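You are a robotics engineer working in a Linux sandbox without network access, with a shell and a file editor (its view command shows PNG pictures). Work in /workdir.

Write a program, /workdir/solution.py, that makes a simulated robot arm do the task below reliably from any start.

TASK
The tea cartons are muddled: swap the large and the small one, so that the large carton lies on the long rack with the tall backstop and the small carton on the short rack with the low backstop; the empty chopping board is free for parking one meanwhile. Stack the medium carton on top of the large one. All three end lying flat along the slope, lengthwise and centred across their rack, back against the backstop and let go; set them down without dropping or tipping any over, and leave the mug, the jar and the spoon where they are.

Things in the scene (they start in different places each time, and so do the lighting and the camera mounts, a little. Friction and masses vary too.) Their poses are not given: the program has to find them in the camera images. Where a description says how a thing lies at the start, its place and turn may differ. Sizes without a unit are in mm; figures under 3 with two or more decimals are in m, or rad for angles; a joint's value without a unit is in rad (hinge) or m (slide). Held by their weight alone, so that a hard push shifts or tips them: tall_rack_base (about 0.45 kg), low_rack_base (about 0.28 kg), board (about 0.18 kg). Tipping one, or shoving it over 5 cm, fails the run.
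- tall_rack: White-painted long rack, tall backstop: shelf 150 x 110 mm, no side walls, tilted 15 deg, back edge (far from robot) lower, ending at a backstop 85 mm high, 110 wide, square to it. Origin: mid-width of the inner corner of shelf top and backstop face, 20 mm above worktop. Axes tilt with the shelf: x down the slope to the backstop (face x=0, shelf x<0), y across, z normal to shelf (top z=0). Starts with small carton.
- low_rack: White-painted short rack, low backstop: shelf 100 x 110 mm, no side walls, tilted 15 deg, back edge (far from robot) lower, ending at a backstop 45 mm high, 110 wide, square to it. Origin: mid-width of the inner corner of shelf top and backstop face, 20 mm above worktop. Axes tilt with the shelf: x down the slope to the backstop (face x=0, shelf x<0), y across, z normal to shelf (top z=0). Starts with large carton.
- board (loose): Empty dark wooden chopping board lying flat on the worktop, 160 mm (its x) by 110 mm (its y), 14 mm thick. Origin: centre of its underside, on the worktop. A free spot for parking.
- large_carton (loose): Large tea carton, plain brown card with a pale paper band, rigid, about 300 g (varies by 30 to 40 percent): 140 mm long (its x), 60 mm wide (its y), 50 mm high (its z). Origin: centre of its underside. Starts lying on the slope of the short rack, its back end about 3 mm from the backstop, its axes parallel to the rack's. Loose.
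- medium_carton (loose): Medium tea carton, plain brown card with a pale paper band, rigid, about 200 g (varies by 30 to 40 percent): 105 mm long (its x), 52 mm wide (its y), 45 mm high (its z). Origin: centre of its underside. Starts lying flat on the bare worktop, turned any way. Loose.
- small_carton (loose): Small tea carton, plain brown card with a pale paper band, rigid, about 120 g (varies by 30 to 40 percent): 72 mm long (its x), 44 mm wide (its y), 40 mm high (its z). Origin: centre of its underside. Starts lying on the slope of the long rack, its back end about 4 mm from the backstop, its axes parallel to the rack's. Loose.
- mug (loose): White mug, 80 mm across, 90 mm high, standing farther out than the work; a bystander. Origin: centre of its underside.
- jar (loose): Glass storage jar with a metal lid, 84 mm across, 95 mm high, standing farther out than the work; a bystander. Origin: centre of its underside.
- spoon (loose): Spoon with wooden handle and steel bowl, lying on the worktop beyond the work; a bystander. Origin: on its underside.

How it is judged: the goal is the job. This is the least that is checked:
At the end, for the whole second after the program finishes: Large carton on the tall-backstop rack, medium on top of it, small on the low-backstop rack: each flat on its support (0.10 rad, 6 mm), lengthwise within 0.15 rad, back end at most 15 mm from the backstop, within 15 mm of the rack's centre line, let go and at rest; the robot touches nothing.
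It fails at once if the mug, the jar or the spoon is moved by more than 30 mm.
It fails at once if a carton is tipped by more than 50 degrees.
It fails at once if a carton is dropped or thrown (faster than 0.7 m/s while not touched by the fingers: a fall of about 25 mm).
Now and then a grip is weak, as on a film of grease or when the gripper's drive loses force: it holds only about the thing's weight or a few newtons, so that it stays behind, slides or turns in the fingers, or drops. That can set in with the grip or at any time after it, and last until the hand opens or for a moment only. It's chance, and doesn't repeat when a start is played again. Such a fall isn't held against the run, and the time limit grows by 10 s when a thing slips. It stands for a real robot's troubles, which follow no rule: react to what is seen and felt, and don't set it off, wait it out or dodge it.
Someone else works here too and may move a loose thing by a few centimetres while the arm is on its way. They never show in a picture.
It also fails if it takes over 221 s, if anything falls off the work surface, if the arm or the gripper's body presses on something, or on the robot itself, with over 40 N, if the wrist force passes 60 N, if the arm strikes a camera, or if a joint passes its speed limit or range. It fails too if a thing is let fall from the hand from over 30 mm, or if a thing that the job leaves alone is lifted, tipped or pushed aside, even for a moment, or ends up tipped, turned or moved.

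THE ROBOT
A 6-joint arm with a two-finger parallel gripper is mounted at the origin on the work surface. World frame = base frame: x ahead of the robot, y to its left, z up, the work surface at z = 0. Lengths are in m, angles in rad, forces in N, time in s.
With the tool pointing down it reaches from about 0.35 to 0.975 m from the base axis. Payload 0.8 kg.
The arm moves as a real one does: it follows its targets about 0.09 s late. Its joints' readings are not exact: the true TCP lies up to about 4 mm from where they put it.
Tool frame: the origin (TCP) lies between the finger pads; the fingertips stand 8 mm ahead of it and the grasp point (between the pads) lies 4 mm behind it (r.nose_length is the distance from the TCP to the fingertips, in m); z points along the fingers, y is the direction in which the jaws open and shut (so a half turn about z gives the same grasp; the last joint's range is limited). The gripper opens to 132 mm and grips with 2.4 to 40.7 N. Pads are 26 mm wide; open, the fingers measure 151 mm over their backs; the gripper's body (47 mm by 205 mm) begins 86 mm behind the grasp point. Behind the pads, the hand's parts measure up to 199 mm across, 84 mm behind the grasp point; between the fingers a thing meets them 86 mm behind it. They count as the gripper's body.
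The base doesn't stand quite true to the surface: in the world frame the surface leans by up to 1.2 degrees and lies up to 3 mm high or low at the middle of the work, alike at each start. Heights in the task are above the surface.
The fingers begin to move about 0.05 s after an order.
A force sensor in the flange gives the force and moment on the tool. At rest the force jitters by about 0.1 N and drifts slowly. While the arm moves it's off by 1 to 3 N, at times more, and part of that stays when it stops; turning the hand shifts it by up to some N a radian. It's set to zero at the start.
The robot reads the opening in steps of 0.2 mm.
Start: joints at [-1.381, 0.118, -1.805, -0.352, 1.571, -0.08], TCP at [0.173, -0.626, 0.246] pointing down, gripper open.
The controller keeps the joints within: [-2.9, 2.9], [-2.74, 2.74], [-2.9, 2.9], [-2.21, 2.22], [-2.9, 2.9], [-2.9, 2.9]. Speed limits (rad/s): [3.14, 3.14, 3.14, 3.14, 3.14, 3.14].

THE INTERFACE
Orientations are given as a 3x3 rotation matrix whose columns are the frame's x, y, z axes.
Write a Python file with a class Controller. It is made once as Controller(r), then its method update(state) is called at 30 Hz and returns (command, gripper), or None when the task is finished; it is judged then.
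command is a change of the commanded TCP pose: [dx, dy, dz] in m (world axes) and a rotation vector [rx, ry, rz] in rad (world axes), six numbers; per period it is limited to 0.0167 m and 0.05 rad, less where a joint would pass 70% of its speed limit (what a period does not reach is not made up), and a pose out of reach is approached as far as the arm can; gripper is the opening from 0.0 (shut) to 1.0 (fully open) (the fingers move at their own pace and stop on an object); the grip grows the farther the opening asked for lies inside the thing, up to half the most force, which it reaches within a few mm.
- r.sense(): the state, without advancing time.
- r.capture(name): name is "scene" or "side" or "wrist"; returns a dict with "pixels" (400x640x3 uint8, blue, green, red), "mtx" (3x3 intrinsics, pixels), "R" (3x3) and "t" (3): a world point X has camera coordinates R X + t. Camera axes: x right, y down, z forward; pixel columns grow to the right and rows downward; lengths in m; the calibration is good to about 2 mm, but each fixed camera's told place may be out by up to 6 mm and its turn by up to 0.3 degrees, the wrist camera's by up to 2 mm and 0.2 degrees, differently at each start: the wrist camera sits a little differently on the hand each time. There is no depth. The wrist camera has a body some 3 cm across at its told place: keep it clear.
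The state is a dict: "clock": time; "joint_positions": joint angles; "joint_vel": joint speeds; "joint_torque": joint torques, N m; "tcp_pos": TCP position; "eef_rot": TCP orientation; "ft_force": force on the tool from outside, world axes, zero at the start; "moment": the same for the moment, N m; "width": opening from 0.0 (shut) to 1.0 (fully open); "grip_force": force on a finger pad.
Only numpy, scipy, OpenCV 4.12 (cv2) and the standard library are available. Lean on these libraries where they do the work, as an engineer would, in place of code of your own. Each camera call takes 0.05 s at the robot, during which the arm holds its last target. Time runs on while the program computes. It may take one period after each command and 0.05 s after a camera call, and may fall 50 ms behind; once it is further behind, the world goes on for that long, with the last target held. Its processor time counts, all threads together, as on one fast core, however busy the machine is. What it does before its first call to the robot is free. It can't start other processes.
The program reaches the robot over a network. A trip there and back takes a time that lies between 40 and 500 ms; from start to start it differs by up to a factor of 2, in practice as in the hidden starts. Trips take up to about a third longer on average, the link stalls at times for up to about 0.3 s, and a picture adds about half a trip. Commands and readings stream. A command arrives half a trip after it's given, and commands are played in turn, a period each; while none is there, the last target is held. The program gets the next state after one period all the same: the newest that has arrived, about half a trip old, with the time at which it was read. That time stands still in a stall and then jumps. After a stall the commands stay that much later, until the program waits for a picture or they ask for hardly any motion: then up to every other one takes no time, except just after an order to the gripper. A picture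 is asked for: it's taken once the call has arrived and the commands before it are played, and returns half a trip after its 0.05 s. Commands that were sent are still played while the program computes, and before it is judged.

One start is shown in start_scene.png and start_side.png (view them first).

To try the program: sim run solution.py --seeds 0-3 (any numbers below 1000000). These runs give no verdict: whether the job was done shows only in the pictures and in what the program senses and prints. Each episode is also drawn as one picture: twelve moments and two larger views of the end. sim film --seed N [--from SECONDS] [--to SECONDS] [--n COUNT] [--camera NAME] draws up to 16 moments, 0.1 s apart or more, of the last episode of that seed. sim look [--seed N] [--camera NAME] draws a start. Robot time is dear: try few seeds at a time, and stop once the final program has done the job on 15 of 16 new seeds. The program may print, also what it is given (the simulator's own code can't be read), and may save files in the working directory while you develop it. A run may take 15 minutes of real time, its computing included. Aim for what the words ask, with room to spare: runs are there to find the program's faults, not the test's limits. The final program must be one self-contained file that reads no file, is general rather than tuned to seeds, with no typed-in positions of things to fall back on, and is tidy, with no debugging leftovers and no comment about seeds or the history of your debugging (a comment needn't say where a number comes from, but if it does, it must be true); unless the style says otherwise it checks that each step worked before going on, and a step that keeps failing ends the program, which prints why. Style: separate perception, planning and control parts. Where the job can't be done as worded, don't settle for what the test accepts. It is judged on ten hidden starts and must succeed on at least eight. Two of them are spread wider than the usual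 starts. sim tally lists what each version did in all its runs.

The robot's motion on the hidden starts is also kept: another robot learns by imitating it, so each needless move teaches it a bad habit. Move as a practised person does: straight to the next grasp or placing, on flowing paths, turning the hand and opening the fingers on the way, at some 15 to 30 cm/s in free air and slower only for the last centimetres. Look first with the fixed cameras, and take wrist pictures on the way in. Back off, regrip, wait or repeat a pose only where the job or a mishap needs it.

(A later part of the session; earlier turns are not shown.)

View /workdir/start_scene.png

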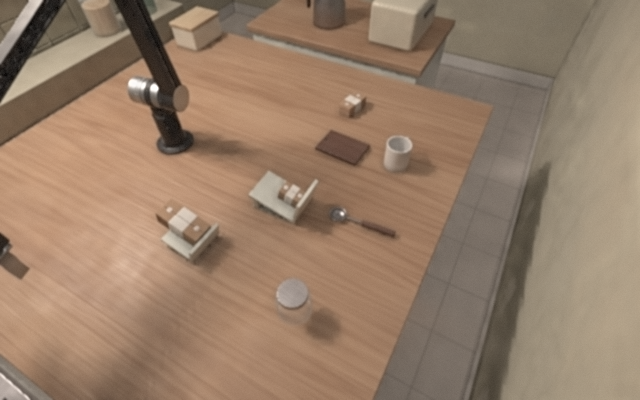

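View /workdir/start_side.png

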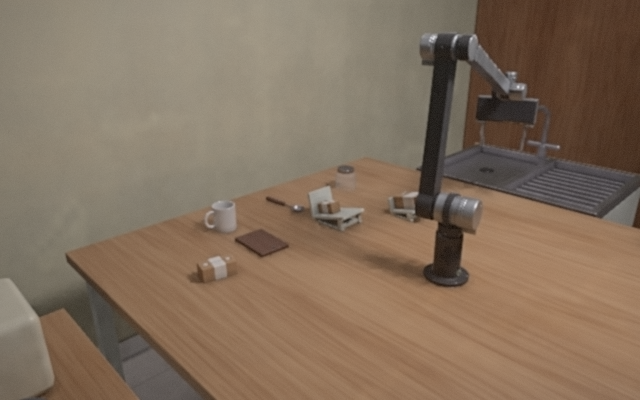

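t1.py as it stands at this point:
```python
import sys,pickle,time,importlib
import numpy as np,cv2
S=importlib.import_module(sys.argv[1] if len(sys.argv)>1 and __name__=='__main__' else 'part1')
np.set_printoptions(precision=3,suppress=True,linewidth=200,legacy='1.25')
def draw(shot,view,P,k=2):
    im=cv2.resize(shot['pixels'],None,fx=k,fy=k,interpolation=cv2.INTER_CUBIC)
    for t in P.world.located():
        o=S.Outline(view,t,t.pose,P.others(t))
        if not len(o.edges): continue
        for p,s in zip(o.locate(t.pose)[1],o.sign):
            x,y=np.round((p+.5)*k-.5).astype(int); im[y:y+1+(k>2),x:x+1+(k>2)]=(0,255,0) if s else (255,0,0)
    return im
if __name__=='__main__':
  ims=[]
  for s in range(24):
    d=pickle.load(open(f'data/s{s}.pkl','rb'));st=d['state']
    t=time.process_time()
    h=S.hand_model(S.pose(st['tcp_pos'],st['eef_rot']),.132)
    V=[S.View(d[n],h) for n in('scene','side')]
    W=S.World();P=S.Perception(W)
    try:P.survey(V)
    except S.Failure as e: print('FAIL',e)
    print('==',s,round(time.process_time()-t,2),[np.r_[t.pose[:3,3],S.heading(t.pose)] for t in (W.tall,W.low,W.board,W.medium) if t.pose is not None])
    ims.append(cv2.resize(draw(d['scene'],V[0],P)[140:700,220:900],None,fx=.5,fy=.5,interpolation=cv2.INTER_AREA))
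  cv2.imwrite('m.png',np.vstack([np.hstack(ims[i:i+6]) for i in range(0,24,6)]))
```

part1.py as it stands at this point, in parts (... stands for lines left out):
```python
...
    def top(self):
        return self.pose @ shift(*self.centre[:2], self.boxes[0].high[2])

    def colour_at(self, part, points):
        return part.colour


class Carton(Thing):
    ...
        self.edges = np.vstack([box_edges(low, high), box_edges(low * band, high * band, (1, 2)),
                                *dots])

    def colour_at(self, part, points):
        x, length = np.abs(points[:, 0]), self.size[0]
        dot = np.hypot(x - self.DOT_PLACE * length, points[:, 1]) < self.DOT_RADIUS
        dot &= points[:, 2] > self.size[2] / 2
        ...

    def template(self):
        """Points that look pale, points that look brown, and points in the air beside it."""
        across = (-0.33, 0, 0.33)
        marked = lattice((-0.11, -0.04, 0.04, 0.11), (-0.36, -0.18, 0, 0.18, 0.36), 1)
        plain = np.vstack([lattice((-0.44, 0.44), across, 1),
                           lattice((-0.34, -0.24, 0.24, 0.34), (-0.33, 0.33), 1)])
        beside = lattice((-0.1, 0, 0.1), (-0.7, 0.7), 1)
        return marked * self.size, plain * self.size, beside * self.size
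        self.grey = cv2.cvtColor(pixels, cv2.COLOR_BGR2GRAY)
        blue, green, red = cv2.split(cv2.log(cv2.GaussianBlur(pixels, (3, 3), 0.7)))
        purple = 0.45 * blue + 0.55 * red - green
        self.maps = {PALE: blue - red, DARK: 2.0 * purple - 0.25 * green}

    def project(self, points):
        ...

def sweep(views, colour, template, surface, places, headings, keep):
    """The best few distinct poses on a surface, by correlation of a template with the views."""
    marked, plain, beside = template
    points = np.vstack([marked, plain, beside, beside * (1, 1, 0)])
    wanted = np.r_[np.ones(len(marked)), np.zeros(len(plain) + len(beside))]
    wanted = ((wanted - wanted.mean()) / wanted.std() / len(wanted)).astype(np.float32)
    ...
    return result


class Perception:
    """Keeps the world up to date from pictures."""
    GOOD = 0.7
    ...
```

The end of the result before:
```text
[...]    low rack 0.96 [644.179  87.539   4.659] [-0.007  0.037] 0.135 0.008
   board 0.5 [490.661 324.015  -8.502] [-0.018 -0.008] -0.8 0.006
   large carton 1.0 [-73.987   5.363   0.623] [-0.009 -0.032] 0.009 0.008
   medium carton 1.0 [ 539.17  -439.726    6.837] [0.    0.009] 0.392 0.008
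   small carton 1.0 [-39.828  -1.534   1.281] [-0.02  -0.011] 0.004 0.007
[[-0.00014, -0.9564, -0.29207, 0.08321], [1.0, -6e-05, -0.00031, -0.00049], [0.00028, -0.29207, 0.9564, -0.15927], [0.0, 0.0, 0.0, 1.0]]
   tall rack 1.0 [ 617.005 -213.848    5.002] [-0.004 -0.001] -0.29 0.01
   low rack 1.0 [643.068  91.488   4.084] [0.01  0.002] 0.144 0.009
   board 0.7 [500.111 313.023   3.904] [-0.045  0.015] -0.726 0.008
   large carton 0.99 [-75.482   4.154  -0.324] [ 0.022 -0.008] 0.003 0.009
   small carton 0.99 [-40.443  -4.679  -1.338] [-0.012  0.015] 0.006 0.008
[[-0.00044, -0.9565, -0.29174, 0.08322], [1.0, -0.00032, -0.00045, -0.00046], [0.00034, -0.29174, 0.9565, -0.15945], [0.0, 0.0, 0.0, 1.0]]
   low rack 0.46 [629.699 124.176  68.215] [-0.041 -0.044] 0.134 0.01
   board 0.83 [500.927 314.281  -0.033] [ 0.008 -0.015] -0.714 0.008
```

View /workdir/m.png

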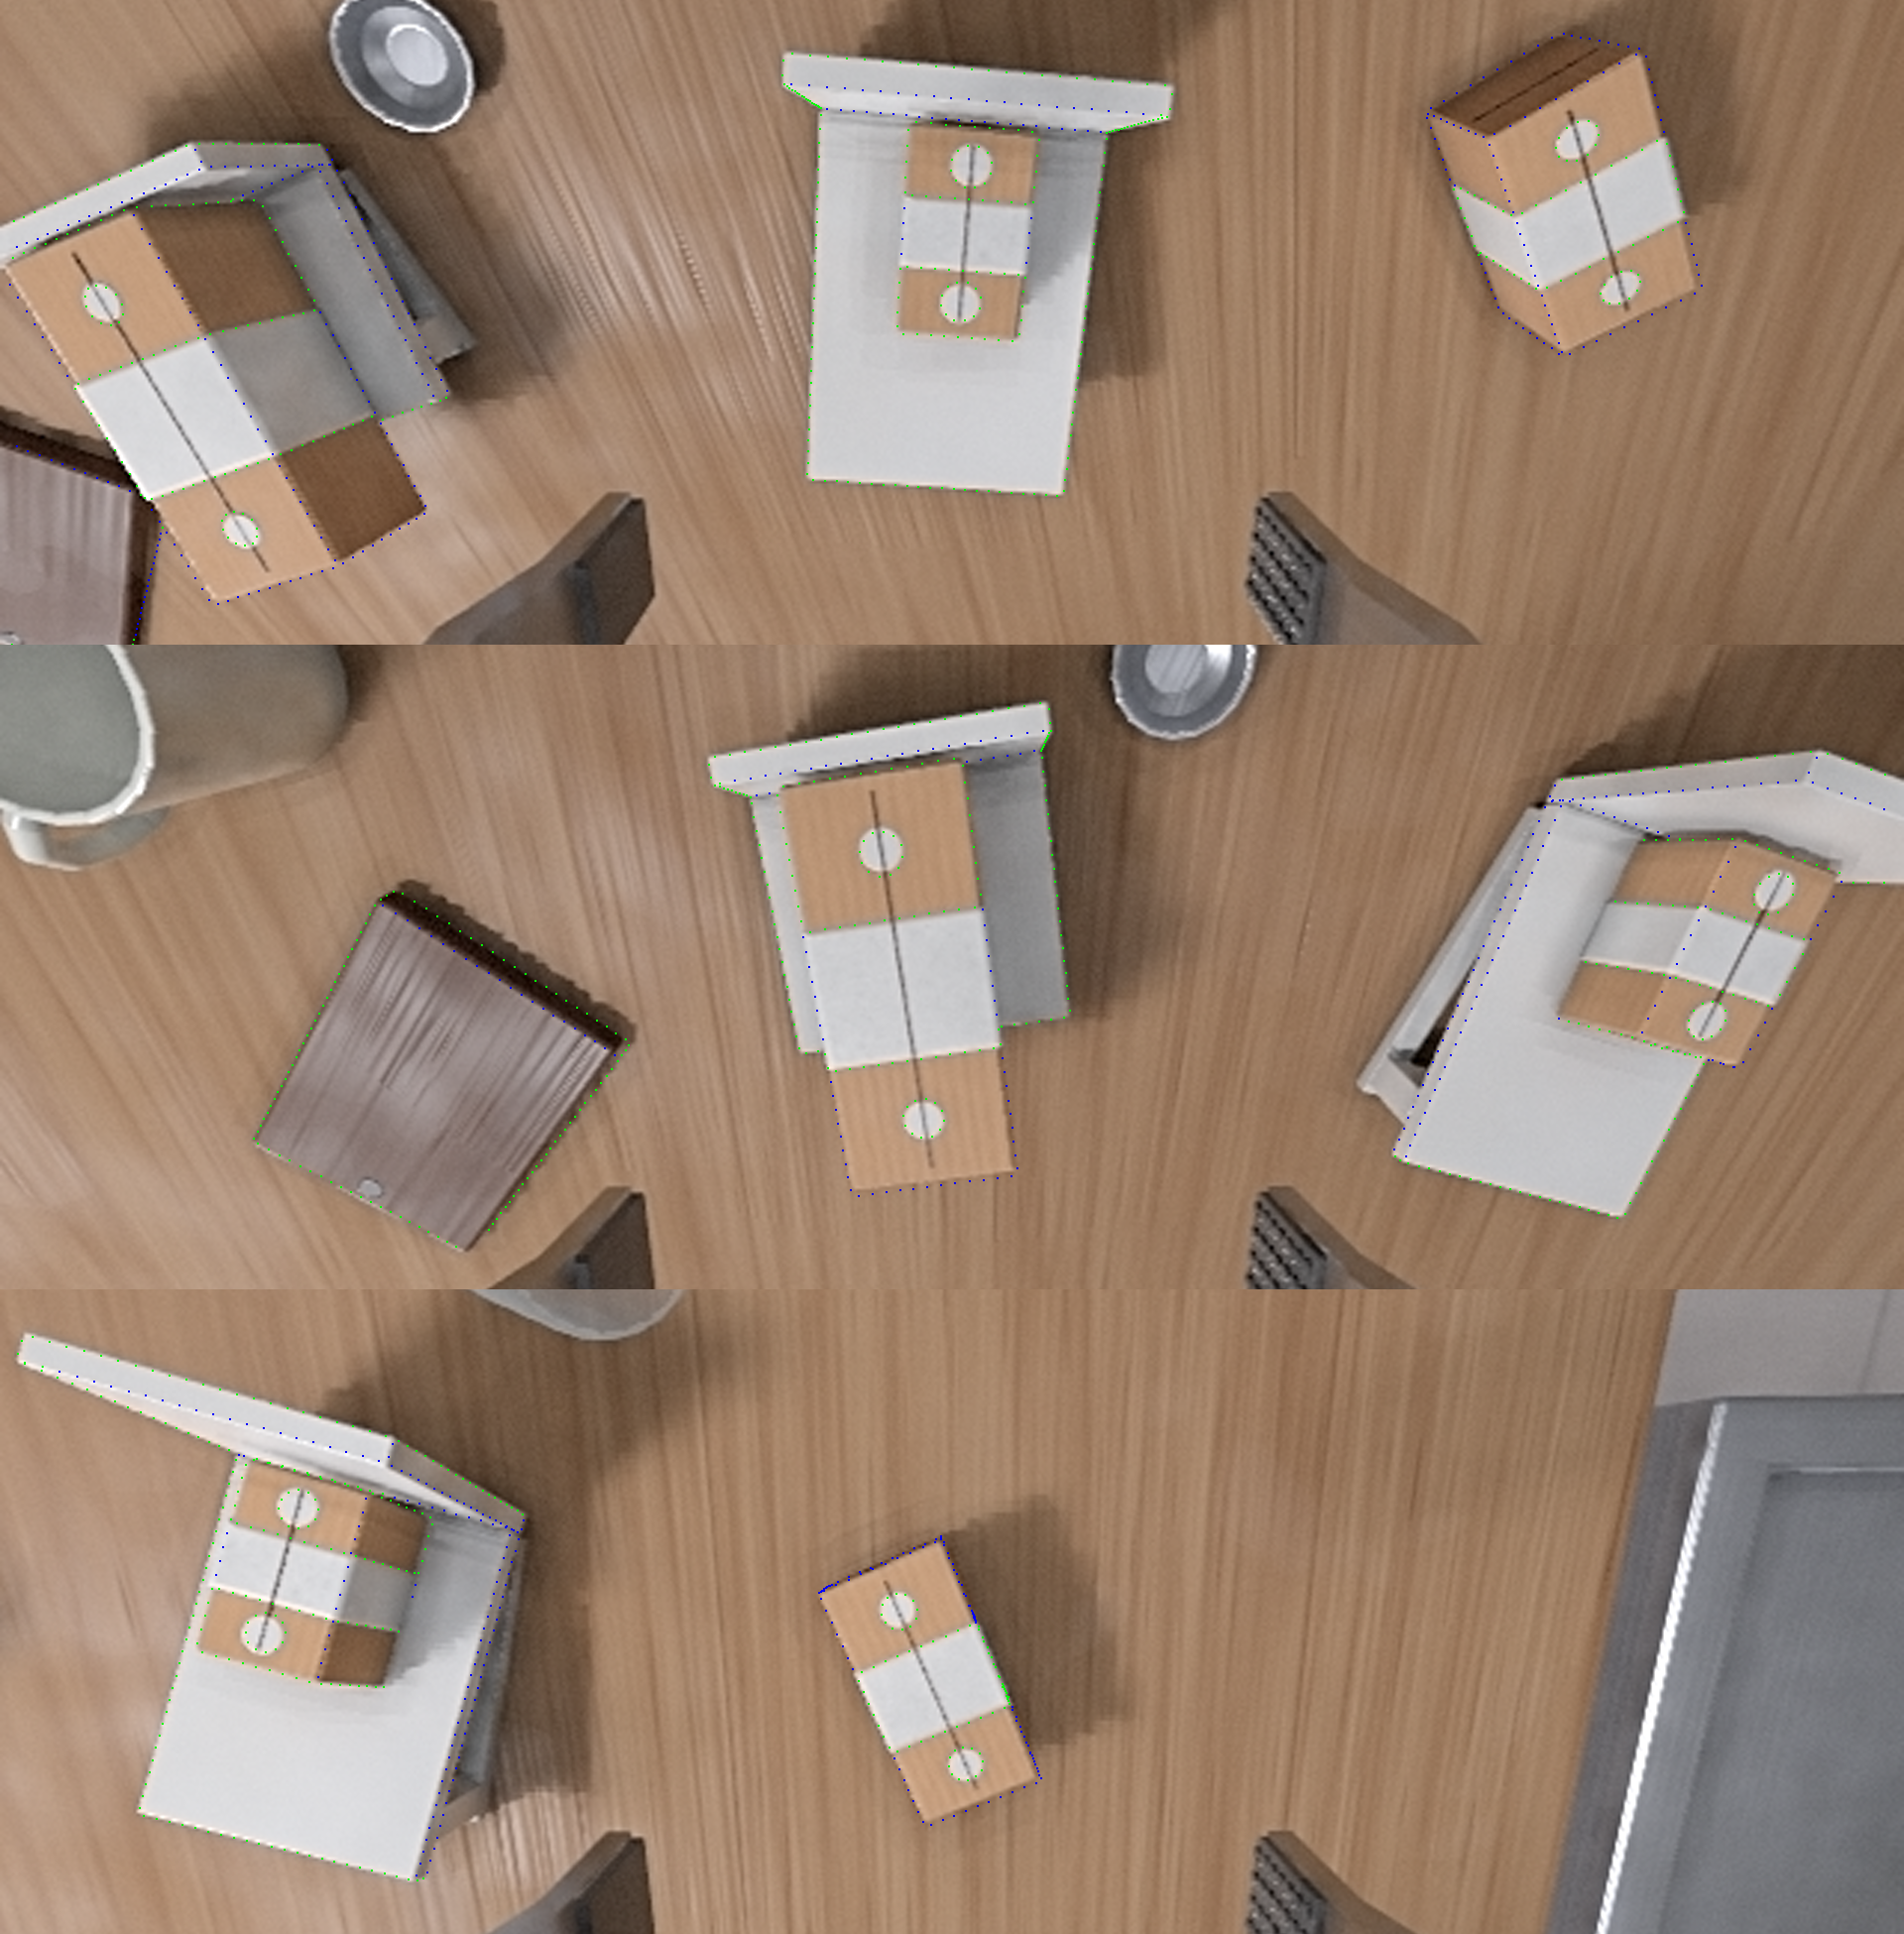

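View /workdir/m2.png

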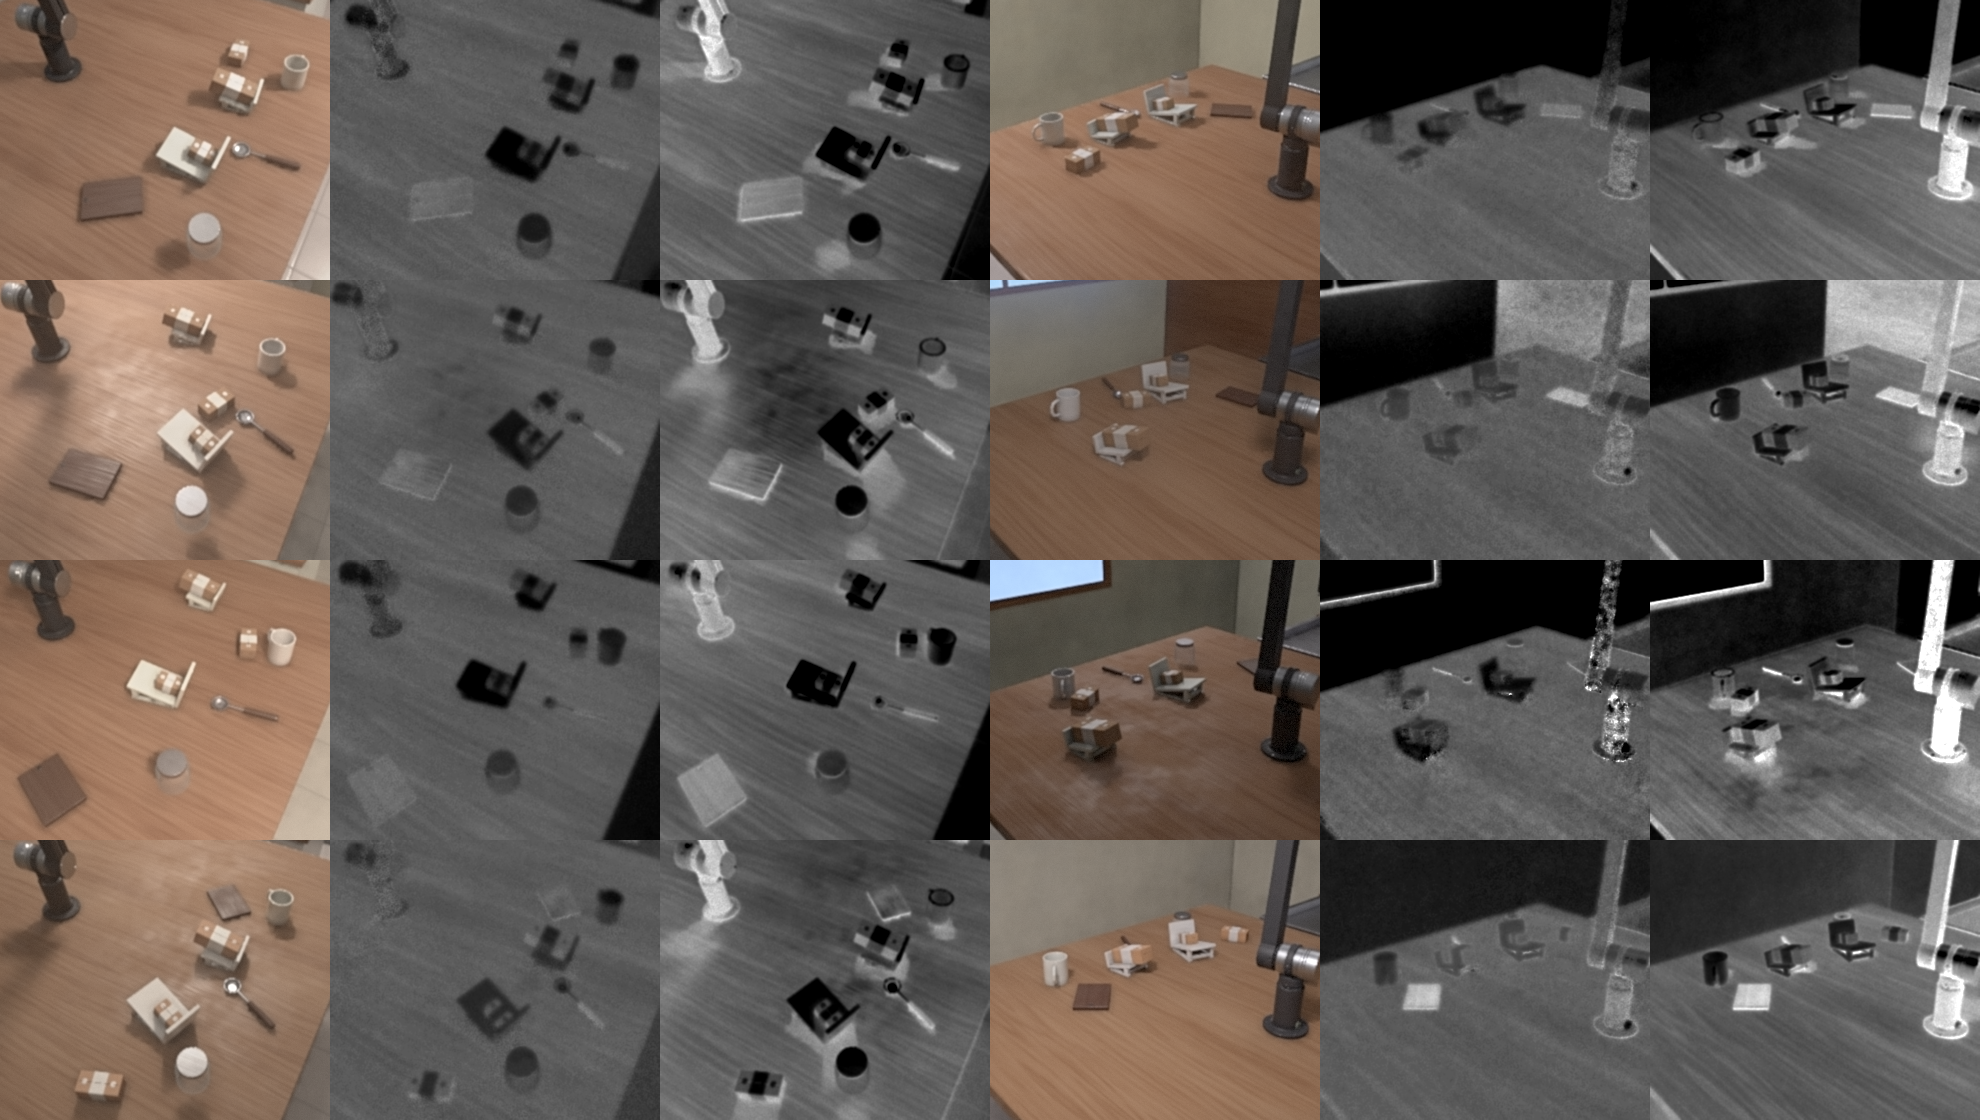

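```bash
cd /workdir; python3 - <<'E'
s=open('part1.py').read()
s=s.replace("DARK: 2.0 * purple - 0.25 * green","DARK: 3.0 * purple - 0.45 * green")
s=s.replace("""        across = (-0.33, 0, 0.33)
        marked = lattice((-0.11, -0.04, 0.04, 0.11), (-0.36, -0.18, 0, 0.18, 0.36), 1)
        plain = np.vstack([lattice((-0.44, 0.44), across, 1),
""","""        marked = np.vstack([lattice((-0.11, 0, 0.11), np.linspace(-0.42, 0.42, 5), 1),
                            lattice((-self.DOT_PLACE, self.DOT_PLACE), (-0.03, 0.03), 1)])
        plain = np.vstack([lattice((-0.45, 0.45), (-0.33, 0.33), 1),
""")
s=s[:s.index("class Perception:")]
s+='''def best_fit(fits, enough=0.95):
    """The best of the fits, which are worked out only until one is good enough."""
    best = Fit(0.0, None)
    for fit in fits:
        best = max(best, fit, key=lambda f: f.quality)
        if best.quality > enough:
            break
    return best


class Perception:
    """Keeps the world up to date from pictures."""
    SEEN_AFAR, SEEN_CLOSE = 0.45, 0.75  # least quality of a fit
    HALF_TURN = np.radians(np.arange(-90, 90, 12))
    ROUGH, FINE, POLISH = (0.012, 0.005), (0.014, 0.006, 0.002, None), (0.002, None)

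    def __init__(self, world):
        self.world = world
        self.levels = {}  # points of the worktop that the wrist camera has measured
        grid = lattice(np.arange(0.1, 0.92, 0.007), np.arange(-0.72, 0.72, 0.007), 0)
        radius = np.linalg.norm(grid, axis=1)
        self.reachable = grid[(radius > 0.28) & (radius < 0.95)]

    def others(self, thing):
        world = self.world
        return [t for t in (*world.located(), world.worktop, world.column) if t is not thing]

    def fit(self, views, thing, guess, prior, reaches):
        return fit_edges(views, thing, guess, prior, self.others(thing), reaches)

    # ---- fixed cameras ----

    def survey(self, views):
        """Find everything as it lies at the start."""
        world = self.world
        self.find_rack(views, world.tall, world.small)
        self.find_rack(views, world.low, world.large)
        for thing in (world.board, world.medium):
            if not self.find_on_worktop(views, thing):
                raise Failure(f"the {thing.name} is not to be seen")

    def free_places(self, views, thing, height):
        places = self.reachable
        for other in self.world.located():
            if other is not thing:
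                local = transform(inverse(other.top()), places)
                places = places[(np.abs(local[:, :2]) > other.size[:2] / 2 + 0.015).any(1)]
        return places[stands_out(views, thing.colour, places + (0, 0, height))]

    def find_rack(self, views, rack, carton):
        level = self.world.worktop.pose
        band = transform(RACK_ON_WORKTOP @ berth(carton, 0.003), carton.size * (0, 0, 1))
        stance = shift(-band[0]) @ RACK_ON_WORKTOP
        template = [transform(stance, points) for points in rack.template(carton)]
        places = self.free_places(views, rack, band[2])
        guesses = sweep(views, PALE, template, level, places, self.HALF_TURN, 4)
        best = best_fit((self.fit_loaded_rack(views, rack, carton, g @ stance) for g in guesses), 0.8)
        if best.quality < self.SEEN_AFAR:
            raise Failure(f"the {rack.name} is not to be seen")
        rack.pose, carton.pose = best.pose
        carton.support = rack

    def fit_loaded_rack(self, views, rack, carton, guess):
        carton.pose = guess @ berth(carton, 0.003)
        outer = self.fit(views, rack, guess, belief(self.world.worktop.pose, 0.004, 0.005), self.ROUGH)
        rack.pose = outer.pose
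        inner = self.fit(views, carton, rack.pose @ berth(carton, 0.003),
                         belief(rack.pose, 0.001, 0.003, 0.01, 0.01), self.ROUGH)
        return Fit((outer.quality + inner.quality) / 2, (outer.pose, inner.pose))

    def find_on_worktop(self, views, thing):
        worktop = self.world.worktop
        places = self.free_places(views, thing, thing.size[2])
        guesses = sweep(views, thing.colour, thing.template(), worktop.pose, places, self.HALF_TURN, 5)
        prior = belief(worktop.pose, 0.003, 0.005)
        best = best_fit((self.fit(views, thing, guess @ turn(z=angle), prior, self.ROUGH)
                         for guess in guesses for angle in (0, np.pi / 2)), 0.8)
        if best.quality < self.SEEN_AFAR:
            return False
        thing.pose, thing.support = best.pose, worktop
        return True

    def still_there(self, views, carton):
        fit = self.fit(views, carton, carton.pose, belief(carton.pose, 0.004, 0.005), self.ROUGH)
        moved = difference(fit.pose, carton.pose)
        return fit.quality > self.SEEN_AFAR and np.linalg.norm(moved[:2]) < 0.02

    # ---- wrist camera ----

    def note_level(self, thing, point):
        """Refit the worktop's plane, which is nearly level, to the points measured on it."""
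        self.levels[thing.name] = point
        points = np.array(list(self.levels.values()))
        middle = points.mean(0)
        run, rise = (points - middle)[:, :2], (points - middle)[:, 2]
        slope = np.linalg.solve(run.T @ run + 0.02 * np.eye(2), run.T @ rise)
        self.world.worktop.pose = shift(z=middle[2] - slope @ middle[:2]) @ turn(slope[1], -slope[0])

    def track_rack(self, view, rack):
        """Measure a rack; what is believed to rest on it moves along."""
        level = self.world.worktop.pose
        upright = level @ turn(z=heading(rack.pose)) @ RACK_ON_WORKTOP
        guess, prior = pose(rack.pose[:3, 3], upright[:3, :3]), belief(level, 0.01, 0.006)
        best = best_fit((self.fit([view], rack, shift(x, y) @ guess, prior, self.FINE)
                         for x, y in itertools.product((0, -0.015, 0.015), repeat=2)), 0.93)
        if best.quality < self.SEEN_CLOSE:
            return False
        for carton in self.world.cartons:
            if carton.rests_on(rack):
                carton.pose = best.pose @ inverse(rack.pose) @ carton.pose
        rack.pose = best.pose
        self.note_level(rack, (rack.pose @ inverse(RACK_ON_WORKTOP))[:3, 3])
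        return True

    def track_board(self, view):
        board, level = self.world.board, self.world.worktop.pose
        guess = level @ shift(*board.pose[:2, 3]) @ turn(z=heading(board.pose))
        prior = belief(level, 0.001, 0.003)
        best = best_fit((self.fit([view], board, guess @ shift(x, y), prior, (0.025, *self.FINE))
                         for x, y in itertools.product((0, -0.04, 0.04), repeat=2)), 0.8)
        if best.quality < self.SEEN_AFAR:
            return False
        board.pose = best.pose
        return True

    def supports_near(self, carton, point, margin):
        """The things whose top lies under a point, give or take the margin."""
        things = [t for t in (*self.world.located(), self.world.worktop)
                  if t is not carton and not t.rests_on(carton)]
        return [t for t in things
                if (np.abs(transform(inverse(t.top()), point)[:2]) < t.size[:2] / 2 + margin).all()]

    def carton_guesses(self, view, carton, radius):
        """The believed pose, then the likely poses on each surface round about."""
        yield carton.pose
        steps = np.arange(-radius, radius, 0.005)
        for support in self.supports_near(carton, carton.pose[:3, 3], radius):
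            top = support.top()
            x, y, _ = transform(inverse(top), carton.pose[:3, 3])
            places = lattice(x + steps, y + steps, 0)
            places = places[stands_out([view], PALE, transform(top, places + (0, 0, carton.size[2])))]
            places = places[(np.abs(places[:, :2]) < support.size[:2] / 2 + 0.03).all(1)]
            for guess in sweep([view], PALE, carton.template(), top, places, self.HALF_TURN, 3):
                yield from (guess, guess @ turn(z=np.pi / 2))

    def track_carton(self, view, carton, radius=0.1):
        """Measure a carton that lies near its believed place, and tell what it rests on."""
        best = best_fit(self.fit([view], carton, guess, belief(guess, 0.02, 0.15), self.FINE)
                        for guess in self.carton_guesses(view, carton, radius))
        if best.quality < self.SEEN_CLOSE:
            return False
        carton.pose, carton.support = best.pose, None
        for support in self.supports_near(carton, best.pose[:3, 3], 0):
            top = support.top()
            local = inverse(top) @ best.pose
            if abs(local[2, 3]) < 0.009 and tilt(local) < 0.08:
                flat = top @ pose(local[:3, 3]) @ turn(z=heading(local))
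                carton.pose = self.fit([view], carton, flat, belief(top, 0.005, 0.008), self.POLISH).pose
                carton.support = support
                break
        return True

    def track_held(self, view, carton, grip):
        """The carton's pose in the tool frame; between the pads it can only slide and pivot."""
        tool = view.hand.pose
        prior = belief(tool @ turn(x=np.pi / 2), 0.003, 0.01, 0.02, 0.1)
        slips = itertools.product((0, -0.35, 0.35, -0.7, 0.7), (0, -0.02, 0.02), (0, 0.018))
        best = best_fit(self.fit([view], carton, tool @ turn(y=pivot) @ shift(x, 0, z) @ grip,
                                 prior, self.FINE) for pivot, x, z in slips)
        if best.quality < self.SEEN_CLOSE:
            return None
        carton.pose = best.pose
        return inverse(tool) @ best.pose


# ======================================================================================
# Planning
# ======================================================================================

PERIOD = 1 / 30
TOOL_DOWN = turn(x=np.pi)
MAX_OPENING = 0.132
CRUISE, ACCELERATION = 0.28, 0.7
TURN_RADIUS = 0.22  # metres of path that count for one radian of turning
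BYSTANDER_HEIGHT = 0.095

Grasp = namedtuple("Grasp", "tool opening")


def corners(thing, frame):
    return transform(frame, np.vstack([lattice(*zip(b.low, b.high)) for b in thing.boxes]))


def clearance(points, things):
    """Least signed distance from the points to the things."""
    least = np.inf
    for thing in things:
        local = transform(inverse(thing.pose), points)
        for part in thing.boxes:
            beyond = np.maximum(part.low - local, local - part.high)
            distance = np.linalg.norm(np.maximum(beyond, 0), axis=1) + np.minimum(beyond.max(1), 0)
            least = min(least, distance.min())
    return least


def raised(tool, height):
    """The tool moved upward, as nearly plumb as the plane of its pads allows."""
    up = np.array([0, 0, 1]) - tool[2, 1] * tool[:3, 1]
    return pose(height * up / np.linalg.norm(up)) @ tool


def rounded(points, radius):
    """A dense polyline through the points, with the corners rounded off."""
    curve, share = [points[:1]], np.linspace(0, 1, 40)[:, None]
    for before, corner, after in zip(points, points[1:], points[2:]):
        legs = []
        for end in (before, after):
            room = 1.0 if (end == points[[0, -1]]).all(1).any() else 0.5
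            legs.append((end - corner) * min(room, radius / (np.linalg.norm(end - corner) + 1e-9)))
        curve.append(corner + (1 - share) ** 2 * legs[0] + share ** 2 * legs[1])
    curve = np.vstack([*curve, points[-1:]])
    along = arc_length(curve)
    return resample(curve, along, np.linspace(0, along[-1], 200))


def arc_length(curve):
    return np.r_[0, np.cumsum(np.linalg.norm(np.diff(curve, axis=0), axis=1) + 1e-9)]


def resample(curve, along, at):
    return np.stack([np.interp(at, along, column) for column in curve.T], 1)


def timed_path(start, goal, via=(), leave=CRUISE, arrive=CRUISE, steady=(0.0, 0.0)):
    """One tool pose per period, from rest to rest.

    leave and arrive cap the speed near the ends; steady gives the lengths of path at the
    ends over which the hand doesn't turn.
    """
    curve = rounded(np.array([start[:3, 3], *via, goal[:3, 3]]), 0.08)
    along = arc_length(curve)
    first, last = np.minimum(steady, 0.25 * along[-1])
    share = np.clip((along - first) / (along[-1] - first - last), 0, 1)[:, None]
    ends = Rotation.from_matrix([(f @ TOOL_DOWN)[:3, :3] for f in (start, goal)]).as_euler("ZYX")
    angles = ends[0] + share ** 2 * (3 - 2 * share) * (ends[1] - ends[0])
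    curve = np.c_[curve, TURN_RADIUS * angles]
    along = arc_length(curve)

    bend = np.linalg.norm(np.gradient(np.gradient(curve, along, axis=0), along, axis=0), axis=1)
    speed = np.minimum(CRUISE, np.sqrt(1.5 * ACCELERATION / (gaussian_filter1d(bend, 2) + 1e-6)))
    speed = np.minimum(speed, np.minimum(leave + 5 * along, arrive + 4 * (along[-1] - along)))
    speed[[0, -1]] = 0
    speed = np.sqrt((speed ** 2 + 2 * ACCELERATION * np.abs(along[:, None] - along)).min(1))
    clock = np.r_[0, np.cumsum(2 * np.diff(along) / (speed[1:] + speed[:-1]))]
    samples = resample(curve, clock, np.arange(-1, clock[-1] / PERIOD + 3) * PERIOD)
    samples = gaussian_filter1d(samples, 1.2, axis=0, mode="nearest", radius=2)
    rotations = Rotation.from_euler("ZYX", samples[:, 3:] / TURN_RADIUS).as_matrix()
    return [pose(s[:3], rotation) @ TOOL_DOWN for s, rotation in zip(samples, rotations)]


class Planner:
    """Decides from the believed world what to move where, and along which path."""
    HEADROOM = 0.027

    def __init__(self, world):
        self.world = world
        self.racks = {world.large: world.tall, world.small: world.low, world.medium: world.tall}
        self.homes = {**self.racks, world.medium: world.large}

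    def is_home(self, carton):
        local = inverse(self.racks[carton].pose) @ carton.pose
        gap = -local[0, 3] - carton.size[0] / 2
        return (carton.support is self.homes[carton] and gap < 0.007 and abs(local[1, 3]) < 0.007
                and abs(np.sin(heading(local))) < 0.07)

    def obstructing(self, carton):
        """The cartons that lie on this one or in its home."""
        world = self.world
        room = lattice(*(np.linspace(-0.5, 0.5, 7),) * 2, (0.4, 1)) * (carton.size + (0, 0.04, 0))
        room = transform(self.placing(carton, self.homes[carton]), room)
        return [other for other in (world.medium, world.small, world.large)
                if other not in (carton, self.homes[carton])
                and (other.rests_on(carton) or clearance(room, [other]) < 0.005)]

    def next_carton(self):
        for carton in self.homes:
            if not self.is_home(carton):
                return (*self.obstructing(carton), carton)[0]
        return None

    def destination(self, carton):
        """The carton's home if that is ready for it, else the board."""
        home = self.homes[carton]
        ready = home not in self.homes or self.is_home(home)
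        return home if ready and not self.obstructing(carton) else self.world.board

    def placing(self, carton, support, gap=0.0):
        """The pose in which the carton is to lie on the support."""
        world = self.world
        if support is world.board:
            between = (heading(world.tall.pose) + heading(world.low.pose)) / 2
            return support.top() @ turn(z=between - heading(support.pose))
        rack = self.racks[carton]
        return rack.pose @ berth(carton, gap, 0.0 if support is rack else support.size[2])

    def grasp(self, carton):
        """Across the carton, just above its centre of mass, unless a neighbour is in the way."""
        bearing = np.arctan2(carton.pose[1, 3], carton.pose[0, 3])
        ways = [f for f in (carton.pose, carton.pose @ turn(z=np.pi)) if abs(heading(f) - bearing) < 2.6]
        frame = min(ways, key=lambda f: abs(heading(f) - heading(self.racks[carton].pose)))
        neighbours = [t for t in self.world.located() if t is not carton] + [self.world.worktop]
        options = []
        for along, higher, slack in itertools.product((0, -0.012, 0.012), (0, 0.005, 0.01), (0.024, 0.014)):
            tool = frame @ shift(along, 0, carton.size[2] / 2 - 0.001 + higher) @ TOOL_DOWN
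            option = Grasp(tool, carton.size[1] + slack)
            hand = np.vstack([box_edges(b.low, b.high)[:, :3] for b in hand_model(*option).boxes])
            room = clearance(transform(tool, hand), neighbours)
            if room > 0.007:
                return option
            options.append((room - 0.2 * (abs(along) + higher), option))
        return max(options, key=lambda o: o[0])[1]

    def transit(self, start, goal, carton=None, grip=None):
        """A path up, over all that stands on the worktop, and down, with or without a load."""
        world = self.world
        tops = [corners(t, t.pose)[:, 2].max() for t in world.located() if t is not carton]
        tops.append(transform(world.worktop.pose, np.r_[goal[:2, 3], BYSTANDER_HEIGHT])[2])
        hang = 0.01
        if carton is not None:
            hang = max(f[2, 3] - corners(carton, f @ grip)[:, 2].min() for f in (start, goal))
        level = max(tops) + self.HEADROOM + hang
        via, steady = [], []
        for end in (start, goal):
            climb = max(level - end[2, 3], 0)
            steady.append(0.6 * climb)
            if climb > 0.003:
                via.append(raised(end, climb)[:3, 3])
        if np.linalg.norm(goal[:2, 3] - start[:2, 3]) < 0.03:
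            via = [raised(start, goal[2, 3] - start[2, 3])[:3, 3]] if goal[2, 3] > start[2, 3] else []
        return timed_path(start, goal, via, leave=0.05 if steady[0] else CRUISE,
                          arrive=0.08 if carton is not None else CRUISE, steady=steady)


# ======================================================================================
# Control
# ======================================================================================

class Mishap(Exception):
    """A step went wrong in a way that another try can put right."""


class Arm:
    """Streams tool poses to the robot. Its motions are generators of one command per period."""
    START_TARGET = shift(0.173, -0.626, 0.246) @ turn(z=-1.301) @ TOOL_DOWN

    def __init__(self, robot):
        self.robot, self.state = robot, robot.sense()
        self.target, self.opening = self.START_TARGET, MAX_OPENING
        self.forces = deque([self.state["ft_force"]], maxlen=3)

    def read(self, state):
        self.state = state
        self.forces.append(state["ft_force"])

    @property
    def tool(self):
        return pose(self.state["tcp_pos"], self.state["eef_rot"])

    @property
    def width(self):
        return self.state["width"] * MAX_OPENING

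    @property
    def force(self):
        return np.mean(self.forces, axis=0)

    def command(self, target):
        step = difference(target, self.target)
        step /= max(1.0, np.linalg.norm(step[:3]) / 0.016, np.linalg.norm(step[3:]) / 0.049)
        self.target = displaced(self.target, step)
        return step, float(self.opening / MAX_OPENING)

    def hold(self, seconds):
        for _ in range(round(seconds / PERIOD)):
            yield self.command(self.target)

    def follow(self, path, stop=lambda: False):
        """Follow a path; brake and return False as soon as stop() says so."""
        step = np.zeros(6)
        for target in path:
            if stop():
                periods = int(np.linalg.norm(step[:3]) / 0.0015)
                for share in np.linspace(1, 0, periods + 2)[1:-1]:
                    yield self.command(displaced(self.target, share * step))
                return False
            step = difference(target, self.target)
            yield self.command(target)
        return True

    def is_astray(self):
        error = difference(self.tool, self.target)
        return np.linalg.norm(error[:3]) > 0.012 or np.linalg.norm(error[3:]) > 0.06

    def resynchronise(self):
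        """Motion that the robot cuts short is not made up: count on from where it came to rest."""
        if self.is_astray():
            yield from self.hold(0.6)
            if self.is_astray():
                self.target = self.tool


class Cameras:
    """Takes pictures, each together with the pose of the hand at that moment."""
    WRIST_MOUNT = shift(0.0832, -0.0005, -0.1593) @ turn(z=np.pi / 2) @ turn(x=-0.2964)

    def __init__(self, robot, arm):
        self.robot, self.arm = robot, arm

    def view(self, name):
        shot = self.robot.capture(name)
        self.arm.forces.clear()
        self.arm.read(self.robot.sense())
        tool = self.arm.tool
        if name == "wrist":
            tool = inverse(self.WRIST_MOUNT @ pose(shot["t"], shot["R"]))
        return View(shot, hand_model(tool, self.arm.width))

    def fixed(self):
        return [self.view("scene"), self.view("side")]


class Controller:
    """Moves one carton after another until all are seen to lie where they belong."""
    MAX_TRIES = 6
    LOOK_HEIGHT = 0.075   # above the grasp
    HOVER_HEIGHT = 0.033  # above the placing; a carton that falls from here stays between the fingers
    SQUEEZE = 0.008
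    CREEP = 0.006

    def __init__(self, r):
        self.world = World()
        self.perception, self.planner = Perception(self.world), Planner(self.world)
        self.arm = Arm(r)
        self.cameras = Cameras(r, self.arm)
        self.commands = self.run()

    def update(self, state):
        self.arm.read(state)
        return next(self.commands, None)

    def run(self):
        try:
            self.perception.survey(self.cameras.fixed())
            yield from self.sort_cartons()
            print("Done: all three cartons lie in their places.")
        except Failure as failure:
            print(f"Giving up: {failure}.")

    def sort_cartons(self):
        tries = dict.fromkeys(self.world.cartons, 0)
        while (carton := self.planner.next_carton()) is not None:
            tries[carton] += 1
            if tries[carton] > self.MAX_TRIES:
                raise Failure(f"the {carton.name} is not in its place after {self.MAX_TRIES} tries")
            try:
                yield from self.look_at(carton)
                if self.planner.next_carton() is carton:
                    grip = yield from self.pick(carton)
                    support, grip = yield from self.carry(carton, grip)
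                    yield from self.set_down(carton, support, grip)
                    yield from self.release(carton)
            except Mishap as mishap:
                print(f"Trying again: {mishap}.")
            if self.planner.next_carton() is None:
                yield from self.withdraw_and_check()

    def holds(self, carton):
        return self.arm.width > carton.size[1] - 0.6 * self.SQUEEZE

    def measure(self, view, carton, radius=0.1):
        for rack in (self.world.tall, self.world.low):
            if carton.rests_on(rack):
                self.perception.track_rack(view, rack)
        return self.perception.track_carton(view, carton, radius)

    def look_at(self, carton):
        """Bring the open hand over a carton and measure it; look more widely if it isn't there."""
        arm = self.arm
        for extra in (0.0, 0.06, 0.12):
            grasp = self.planner.grasp(carton)
            arm.opening = max(grasp.opening, arm.opening * (arm.opening < MAX_OPENING))
            height = max(self.LOOK_HEIGHT, BYSTANDER_HEIGHT + 0.02 - grasp.tool[2, 3]) + extra
            yield from arm.follow(self.planner.transit(arm.target, raised(grasp.tool, height)))
            found = self.measure(self.cameras.view("wrist"), carton, 0.1 + extra)
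            yield from arm.resynchronise()
            if found:
                return
            self.perception.find_on_worktop(self.cameras.fixed(), carton)
        raise Failure(f"the {carton.name} is not to be seen lying upright")

    def pick(self, carton):
        """Grip the carton; returns its pose in the tool frame."""
        arm = self.arm
        grasp = self.planner.grasp(carton)
        arm.opening = grasp.opening
        entry = raised(grasp.tool, 0.05)
        error = difference(entry, arm.target)
        if np.linalg.norm(error[:2]) > 0.015 or np.linalg.norm(error[3:]) > 0.15:
            yield from arm.follow(self.planner.transit(arm.target, raised(grasp.tool, self.LOOK_HEIGHT)))
        free = arm.force
        path = timed_path(arm.target, grasp.tool, [raised(grasp.tool, h)[:3, 3] for h in (0.06, 0.02)],
                          arrive=0.03, steady=(0.0, 0.04))
        if not (yield from arm.follow(path, lambda: arm.force[2] - free[2] > 8)):
            yield from arm.follow(timed_path(arm.target, raised(grasp.tool, self.LOOK_HEIGHT)))
            raise Mishap(f"the hand met something on its way down to the {carton.name}")

        arm.opening = carton.size[1] - self.SQUEEZE
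        yield from arm.hold(0.33)
        view = self.cameras.view("wrist")
        grip = self.perception.track_held(view, carton, inverse(grasp.tool) @ carton.pose)
        firm = abs(arm.width - carton.size[1]) < 0.004 and arm.state["grip_force"] > 8
        if grip is None or not firm or abs(grip[0, 3]) > 0.02:
            arm.opening = grasp.opening
            yield from arm.hold(0.25)
            raise Mishap(f"the grip on the {carton.name} is not sound")
        carton.support = None
        return grip if grip[0, 0] > 0 else grip @ turn(z=np.pi)

    def carry(self, carton, grip):
        """Bring the carton just over its destination, and measure both there."""
        arm, planner, perception, world = self.arm, self.planner, self.perception, self.world
        for _ in range(3):
            support = planner.destination(carton)
            hover = raised(planner.placing(carton, support, 0.004) @ inverse(grip), self.HOVER_HEIGHT)
            yield from arm.follow(planner.transit(arm.target, hover, carton, grip),
                                  lambda: not self.holds(carton))
            carton.pose = arm.tool @ grip
            view = self.cameras.view("wrist")
            if not self.holds(carton):
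                if not perception.track_carton(view, carton, 0.18):
                    carton.pose = world.worktop.pose @ shift(*carton.pose[:2, 3])
                raise Mishap(f"the {carton.name} slipped from the fingers")
            measured = perception.track_held(view, carton, grip)
            grip = grip if measured is None else measured
            if support is world.board:
                seen = (perception.track_board(view)
                        or perception.find_on_worktop(self.cameras.fixed(), support))
            else:
                seen = perception.track_rack(view, planner.racks[carton])
            if seen and planner.destination(carton) is support:
                return support, grip
        raise Failure(f"the {support.name} is not to be seen under the hand")

    def set_down(self, carton, support, grip):
        """Lower the carton until the support is felt to bear it."""
        arm = self.arm
        goal = self.planner.placing(carton, support, 0.0005) @ inverse(grip)
        free = arm.force

        def borne(margin):
            return arm.force[2] - free[2] > carton.weight + margin or not self.holds(carton)

        path = timed_path(arm.target, goal, [raised(goal, 0.015)[:3, 3]], arrive=0.012)
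        if (yield from arm.follow(path, lambda: borne(4.0))):
            creep = (raised(goal, -depth) for depth in np.arange(0, 0.016, self.CREEP * PERIOD))
            yield from arm.follow(creep, lambda: borne(1.0))

    def release(self, carton):
        arm = self.arm
        arm.opening = carton.size[1] + 0.02
        yield from arm.hold(0.25)

    def withdraw_and_check(self):
        arm = self.arm
        yield from arm.follow(timed_path(arm.target, raised(arm.target, 0.09), leave=0.05))
'''
s=s.replace('''    def colour_at(self, part, points):
        return part.colour
''','''    def rests_on(self, other):
        return self.support is not None and (self.support is other or self.support.rests_on(other))

    def colour_at(self, part, points):
        return part.colour
''')
s=s.replace('''    marked, plain, beside = template
    points =''','''    if not len(places):
        return []
    marked, plain, beside = template
    points =''')
s=s.replace('''yield from self.release(carton)''','''yield from self.release(carton, support, grip)''')
s=s.replace('''    def release(self, carton):
        arm = self.arm
        arm.opening = carton.size[1] + 0.02
        yield from arm.hold(0.25)
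''','''    def release(self, carton, support, grip):
        """Open the fingers and see how the carton lies."""
        arm = self.arm
        arm.opening = carton.size[1] + 0.02
        yield from arm.hold(0.2)
        view = self.cameras.view("wrist")
        carton.pose, carton.support = self.planner.placing(carton, support), support
        if not self.measure(view, carton):
            carton.support = None
            raise Mishap(f"the {carton.name} is not seen where it was set down")
''')
open('solution.py','w').write(s)
E
cat > dbg_tail.py <<'E'

# ---- development harness (appended to a copy of the solution) ----
import pickle,os,time,inspect
np.set_printoptions(precision=1,suppress=True,linewidth=200,legacy='1.25')
_C=Controller
def _v(T): return difference(T,np.eye(4))*1e3
class _R:
    def __init__(s,r): s.r=r; s.pics=[]
    def sense(s): return s.r.sense()
    def capture(s,n):
        c=s.r.capture(n); s.pics.append((n,c,s.r.sense(),{t.name:(t.pose,t.support and t.support.name) for t in s.c.world.located()})); return c
_bf=best_fit
_q=[]
def best_fit(fits,enough=0.95):
    n=[0]
    def g():
        for f in fits: n[0]+=1; yield f
    b=_bf(g(),enough); _q.append('%.2f/%d'%(b.quality,n[0])); return b
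class Controller(_C):
    def __init__(s,r):
        s.rr=_R(r); s.rr.c=s; super().__init__(s.rr); s.log=[]; s.phase=''
        s.f='/workdir/data/run_%d_%d.pkl'%(time.time()*1000,os.getpid()); print('LOG',s.f); s.np=0; s.nl=0
        for n in ('look_at','pick','carry','set_down','release','withdraw_and_check'): s.wrap(n)
    def dump(s):
        with open(s.f,'ab') as f: pickle.dump((s.log[s.nl:],s.rr.pics[s.np:]),f)
        s.nl=len(s.log); s.np=len(s.rr.pics)
    def wrap(s,n):
        f=getattr(s,n)
        def g(*a):
            s.phase=n; r=None; i=len(s.log)
            try:
                r=yield from f(*a)
                return r
            finally:
                x=''; c=a[0] if a else None
                if n in('look_at','release'):
                    b=c.support; b=b.support if b is s.world.large and b.support else b
                    x=f"on {c.support and c.support.name} {_v(inverse(b.pose)@c.pose if b else c.pose)}"
                    if b is not None: x+=f" sup {b.pose[:3,3]*1e3} {heading(b.pose):.3f}"
                if n in('pick','carry') and r is not None:
                    x=f"grip {_v(TOOL_DOWN@(r if n=='pick' else r[1]))} w {s.arm.width*1e3:.1f} F {s.arm.state['grip_force']:.1f}"
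                    if n=='carry':
                        b=r[0].support if r[0] is s.world.large else r[0]; x+=f" sup {b.pose[:3,3]*1e3} {heading(b.pose):.3f}"
                if n=='set_down' and len(s.log)>i: x=f"dF {s.arm.force-s.log[i][1][1:4]}"
                print('%5.1f %-8s %-6s'%(s.arm.state['clock'],n[:8],c.name[:6] if c else ''),x,' '.join(_q)); _q.clear(); s.dump()
        setattr(s,n,g)
    def update(s,st):
        s.log.append((s.phase,np.r_[st['clock'],st['ft_force'],st['width']*132,st['grip_force'],st['tcp_pos'],st['eef_rot'].ravel(),s.arm.target.ravel(),st['moment']]))
        return super().update(st)
E
cat > go.sh <<'E'
cd /workdir; cat solution.py dbg_tail.py $2 > dbg.py; sim run dbg.py --seeds $1 > out.txt 2>&1
awk '/^seed/{s=$2;sub(":","",s)} /LOG/{print "mv",$2,"data/r" s ".pkl"}' out.txt | sh; grep -v LOG out.txt | tee -a all.txt
E
cat > rl.py <<'E'
import pickle,numpy as np,cv2,solution as S
np.set_printoptions(precision=1,suppress=True,linewidth=200,legacy='1.25')
def load(s):
    L=[];P=[]
    with open(f'/workdir/data/r{s}.pkl','rb') as f:
        while 1:
            try:a,b=pickle.load(f)
            except EOFError:break
            L+=a;P+=b
    return L,P
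def show(L,t0,t1,k=2):
    for ph,v in L[::k]:
        if t0<=v[0]<=t1:
            T=S.pose(v[6:9],v[9:18].reshape(3,3));G=v[18:34].reshape(4,4)
            print('%.2f'%v[0],ph[:5],'pos',v[6:9]*1e3,'err',S.difference(T,G)*1e3,'F',v[1:4],'w,g',v[4:6])
def sheet(P,idx=None,f='/workdir/m.png',n=4,k=.75):
    a=[]
    for i,p in enumerate(P):
        if idx is None or i in idx:
            im=p[1]['pixels'].copy();cv2.putText(im,'%d t=%.1f'%(i,p[2]['clock']),(5,390),0,.8,(0,255,0),2);a.append(cv2.resize(im,None,fx=k,fy=k))
    while len(a)%n:a.append(a[0]*0)
    cv2.imwrite(f,np.vstack([np.hstack(a[i:i+n]) for i in range(0,len(a),n)]))
E
OMP_NUM_THREADS=1 python3 t1.py solution | sed 's/array//g'
```

```text
== 0 0.55 [([ 0.608, -0.208,  0.019, -0.276]), ([0.641, 0.098, 0.019, 0.182]), ([ 0.492,  0.319, -0.002, -0.701]), ([ 0.53 , -0.441,  0.   ,  0.382])]
== 1 0.57 [([0.704, 0.097, 0.022, 0.305]), ([ 0.502,  0.283,  0.021, -0.06 ]), ([ 0.476, -0.269, -0.003, -0.055]), ([ 0.553, -0.129, -0.001, -1.503])]
== 2 0.52 [([ 0.573, -0.205,  0.028, -0.181]), ([ 0.516,  0.33 ,  0.03 , -0.254]), ([0.599, 0.116, 0.004, 0.355]), ([ 0.361, -0.446,  0.005, -0.213])]
== 3 0.53 [([ 0.588, -0.135,  0.031,  0.064]), ([ 0.565,  0.321,  0.029, -0.223]), ([0.583, 0.063, 0.005, 0.467]), ([ 0.377, -0.343,  0.005, -0.693])]
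== 4 0.6 [([ 0.628,  0.086,  0.022, -0.239]), ([ 0.548,  0.288,  0.023, -0.205]), ([ 0.537, -0.209, -0.011, -0.453]), ([ 0.477, -0.456, -0.001, -0.63 ])]
== 5 0.68 [([ 0.582, -0.382,  0.026, -0.119]), ([ 0.516, -0.178,  0.027, -0.152]), ([ 0.416,  0.382, -0.004, -0.005]), ([0.467, 0.247, 0.003, 0.532])]
== 6 0.69 [([ 0.457,  0.33 ,  0.029, -0.073]), ([ 0.541, -0.19 ,  0.027, -0.086]), ([0.558, 0.004, 0.005, 0.122]), ([ 0.353, -0.259,  0.006,  0.929])]
== 7 0.39 [([ 0.572,  0.257,  0.027, -0.163]), ([ 0.601, -0.015,  0.029,  0.134]), ([ 0.5  , -0.253,  0.003,  0.585]), ([0.661, 0.191, 0.002, 0.65 ])]
== 8 0.65 [([0.433, 0.389, 0.017, 0.139]), ([ 0.646, -0.089,  0.023, -0.096]), ([ 0.55 ,  0.09 , -0.002, -0.161]), ([ 0.427, -0.36 ,  0.003,  1.146])]
== 9 0.49 [([0.575, 0.217, 0.02 , 0.187]), ([ 0.685, -0.122,  0.02 ,  0.244]), ([ 0.429,  0.397, -0.007, -0.014]), ([ 0.475, -0.407, -0.003,  1.028])]
== 10 0.61 [([ 0.694, -0.129,  0.019, -0.203]), ([0.436, 0.314, 0.02 , 0.255]), ([ 0.418, -0.311, -0.001,  0.169]), ([ 0.629,  0.035, -0.   ,  1.184])]
== 11 0.69 [([ 0.402,  0.27 ,  0.027, -0.256]), ([ 0.683,  0.176,  0.031, -0.216]), ([ 0.424, -0.328, -0.   , -0.128]), ([ 0.427, -0.034,  0.007,  0.569])]
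== 12 0.58 [([ 0.63 ,  0.359,  0.024, -0.196]), ([ 0.523,  0.212,  0.025, -0.211]), ([ 0.614, -0.117, -0.003,  0.2  ]), ([ 0.43 , -0.355,  0.001, -0.557])]
== 13 0.51 [([ 0.603,  0.147,  0.023, -0.129]), ([ 0.491, -0.094,  0.022, -0.294]), ([ 0.329, -0.349, -0.005, -0.197]), ([ 0.324,  0.362, -0.002, -0.195])]
== 14 0.8 [([ 0.541, -0.039,  0.031,  0.273]), ([0.422, 0.408, 0.028, 0.091]), ([ 0.419, -0.456,  0.003, -0.367]), ([ 0.628,  0.252,  0.003, -1.156])]
== 15 0.6 [([ 0.525, -0.1  ,  0.023, -0.308]), ([ 0.527,  0.167,  0.021, -0.131]), ([ 0.545, -0.275, -0.004,  0.723]), ([ 0.442,  0.343, -0.002, -0.726])]
== 16 0.63 [([ 0.597,  0.337,  0.03 , -0.095]), ([ 0.504, -0.305,  0.034,  0.21 ]), ([ 0.644, -0.078,  0.009,  0.557]), ([0.692, 0.18 , 0.009, 0.344])]
== 17 0.59 [([ 0.456, -0.336,  0.03 , -0.082]), ([0.373, 0.301, 0.027, 0.074]), ([ 0.512, -0.11 ,  0.004, -0.211]), ([ 0.644,  0.113,  0.006, -0.95 ])]
== 18 0.53 [([ 0.571,  0.233,  0.021, -0.252]), ([ 0.469, -0.287,  0.022,  0.047]), ([ 0.565, -0.161, -0.008, -0.491]), ([ 0.538,  0.401, -0.   ,  1.113])]
== 19 0.68 [([ 0.519,  0.137,  0.032, -0.188]), ([0.467, 0.398, 0.031, 0.012]), ([ 0.446, -0.041,  0.004, -0.086]), ([ 0.478, -0.369,  0.009,  0.015])]
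== 20 0.51 [([ 0.459, -0.362,  0.031,  0.022]), ([ 0.685, -0.232,  0.036,  0.296]), ([ 0.59 ,  0.171,  0.001, -0.055]), ([0.396, 0.244, 0.002, 1.152])]
== 21 0.6 [([ 0.488,  0.426,  0.02 , -0.299]), ([ 0.593, -0.328,  0.02 , -0.255]), ([ 0.6  ,  0.097, -0.004,  0.397]), ([ 0.684, -0.056,  0.004,  0.773])]
== 22 0.61 [([ 0.657, -0.098,  0.025,  0.108]), ([0.652, 0.185, 0.023, 0.178]), ([ 0.467, -0.316, -0.001,  0.656]), ([ 0.513,  0.361,  0.002, -1.439])]
== 23 0.6 [([ 0.562,  0.415,  0.021, -0.236]), ([ 0.572, -0.373,  0.026, -0.164]), ([ 0.642, -0.191, -0.004, -0.08 ]), ([ 0.482,  0.13 , -0.002, -1.174])]
```

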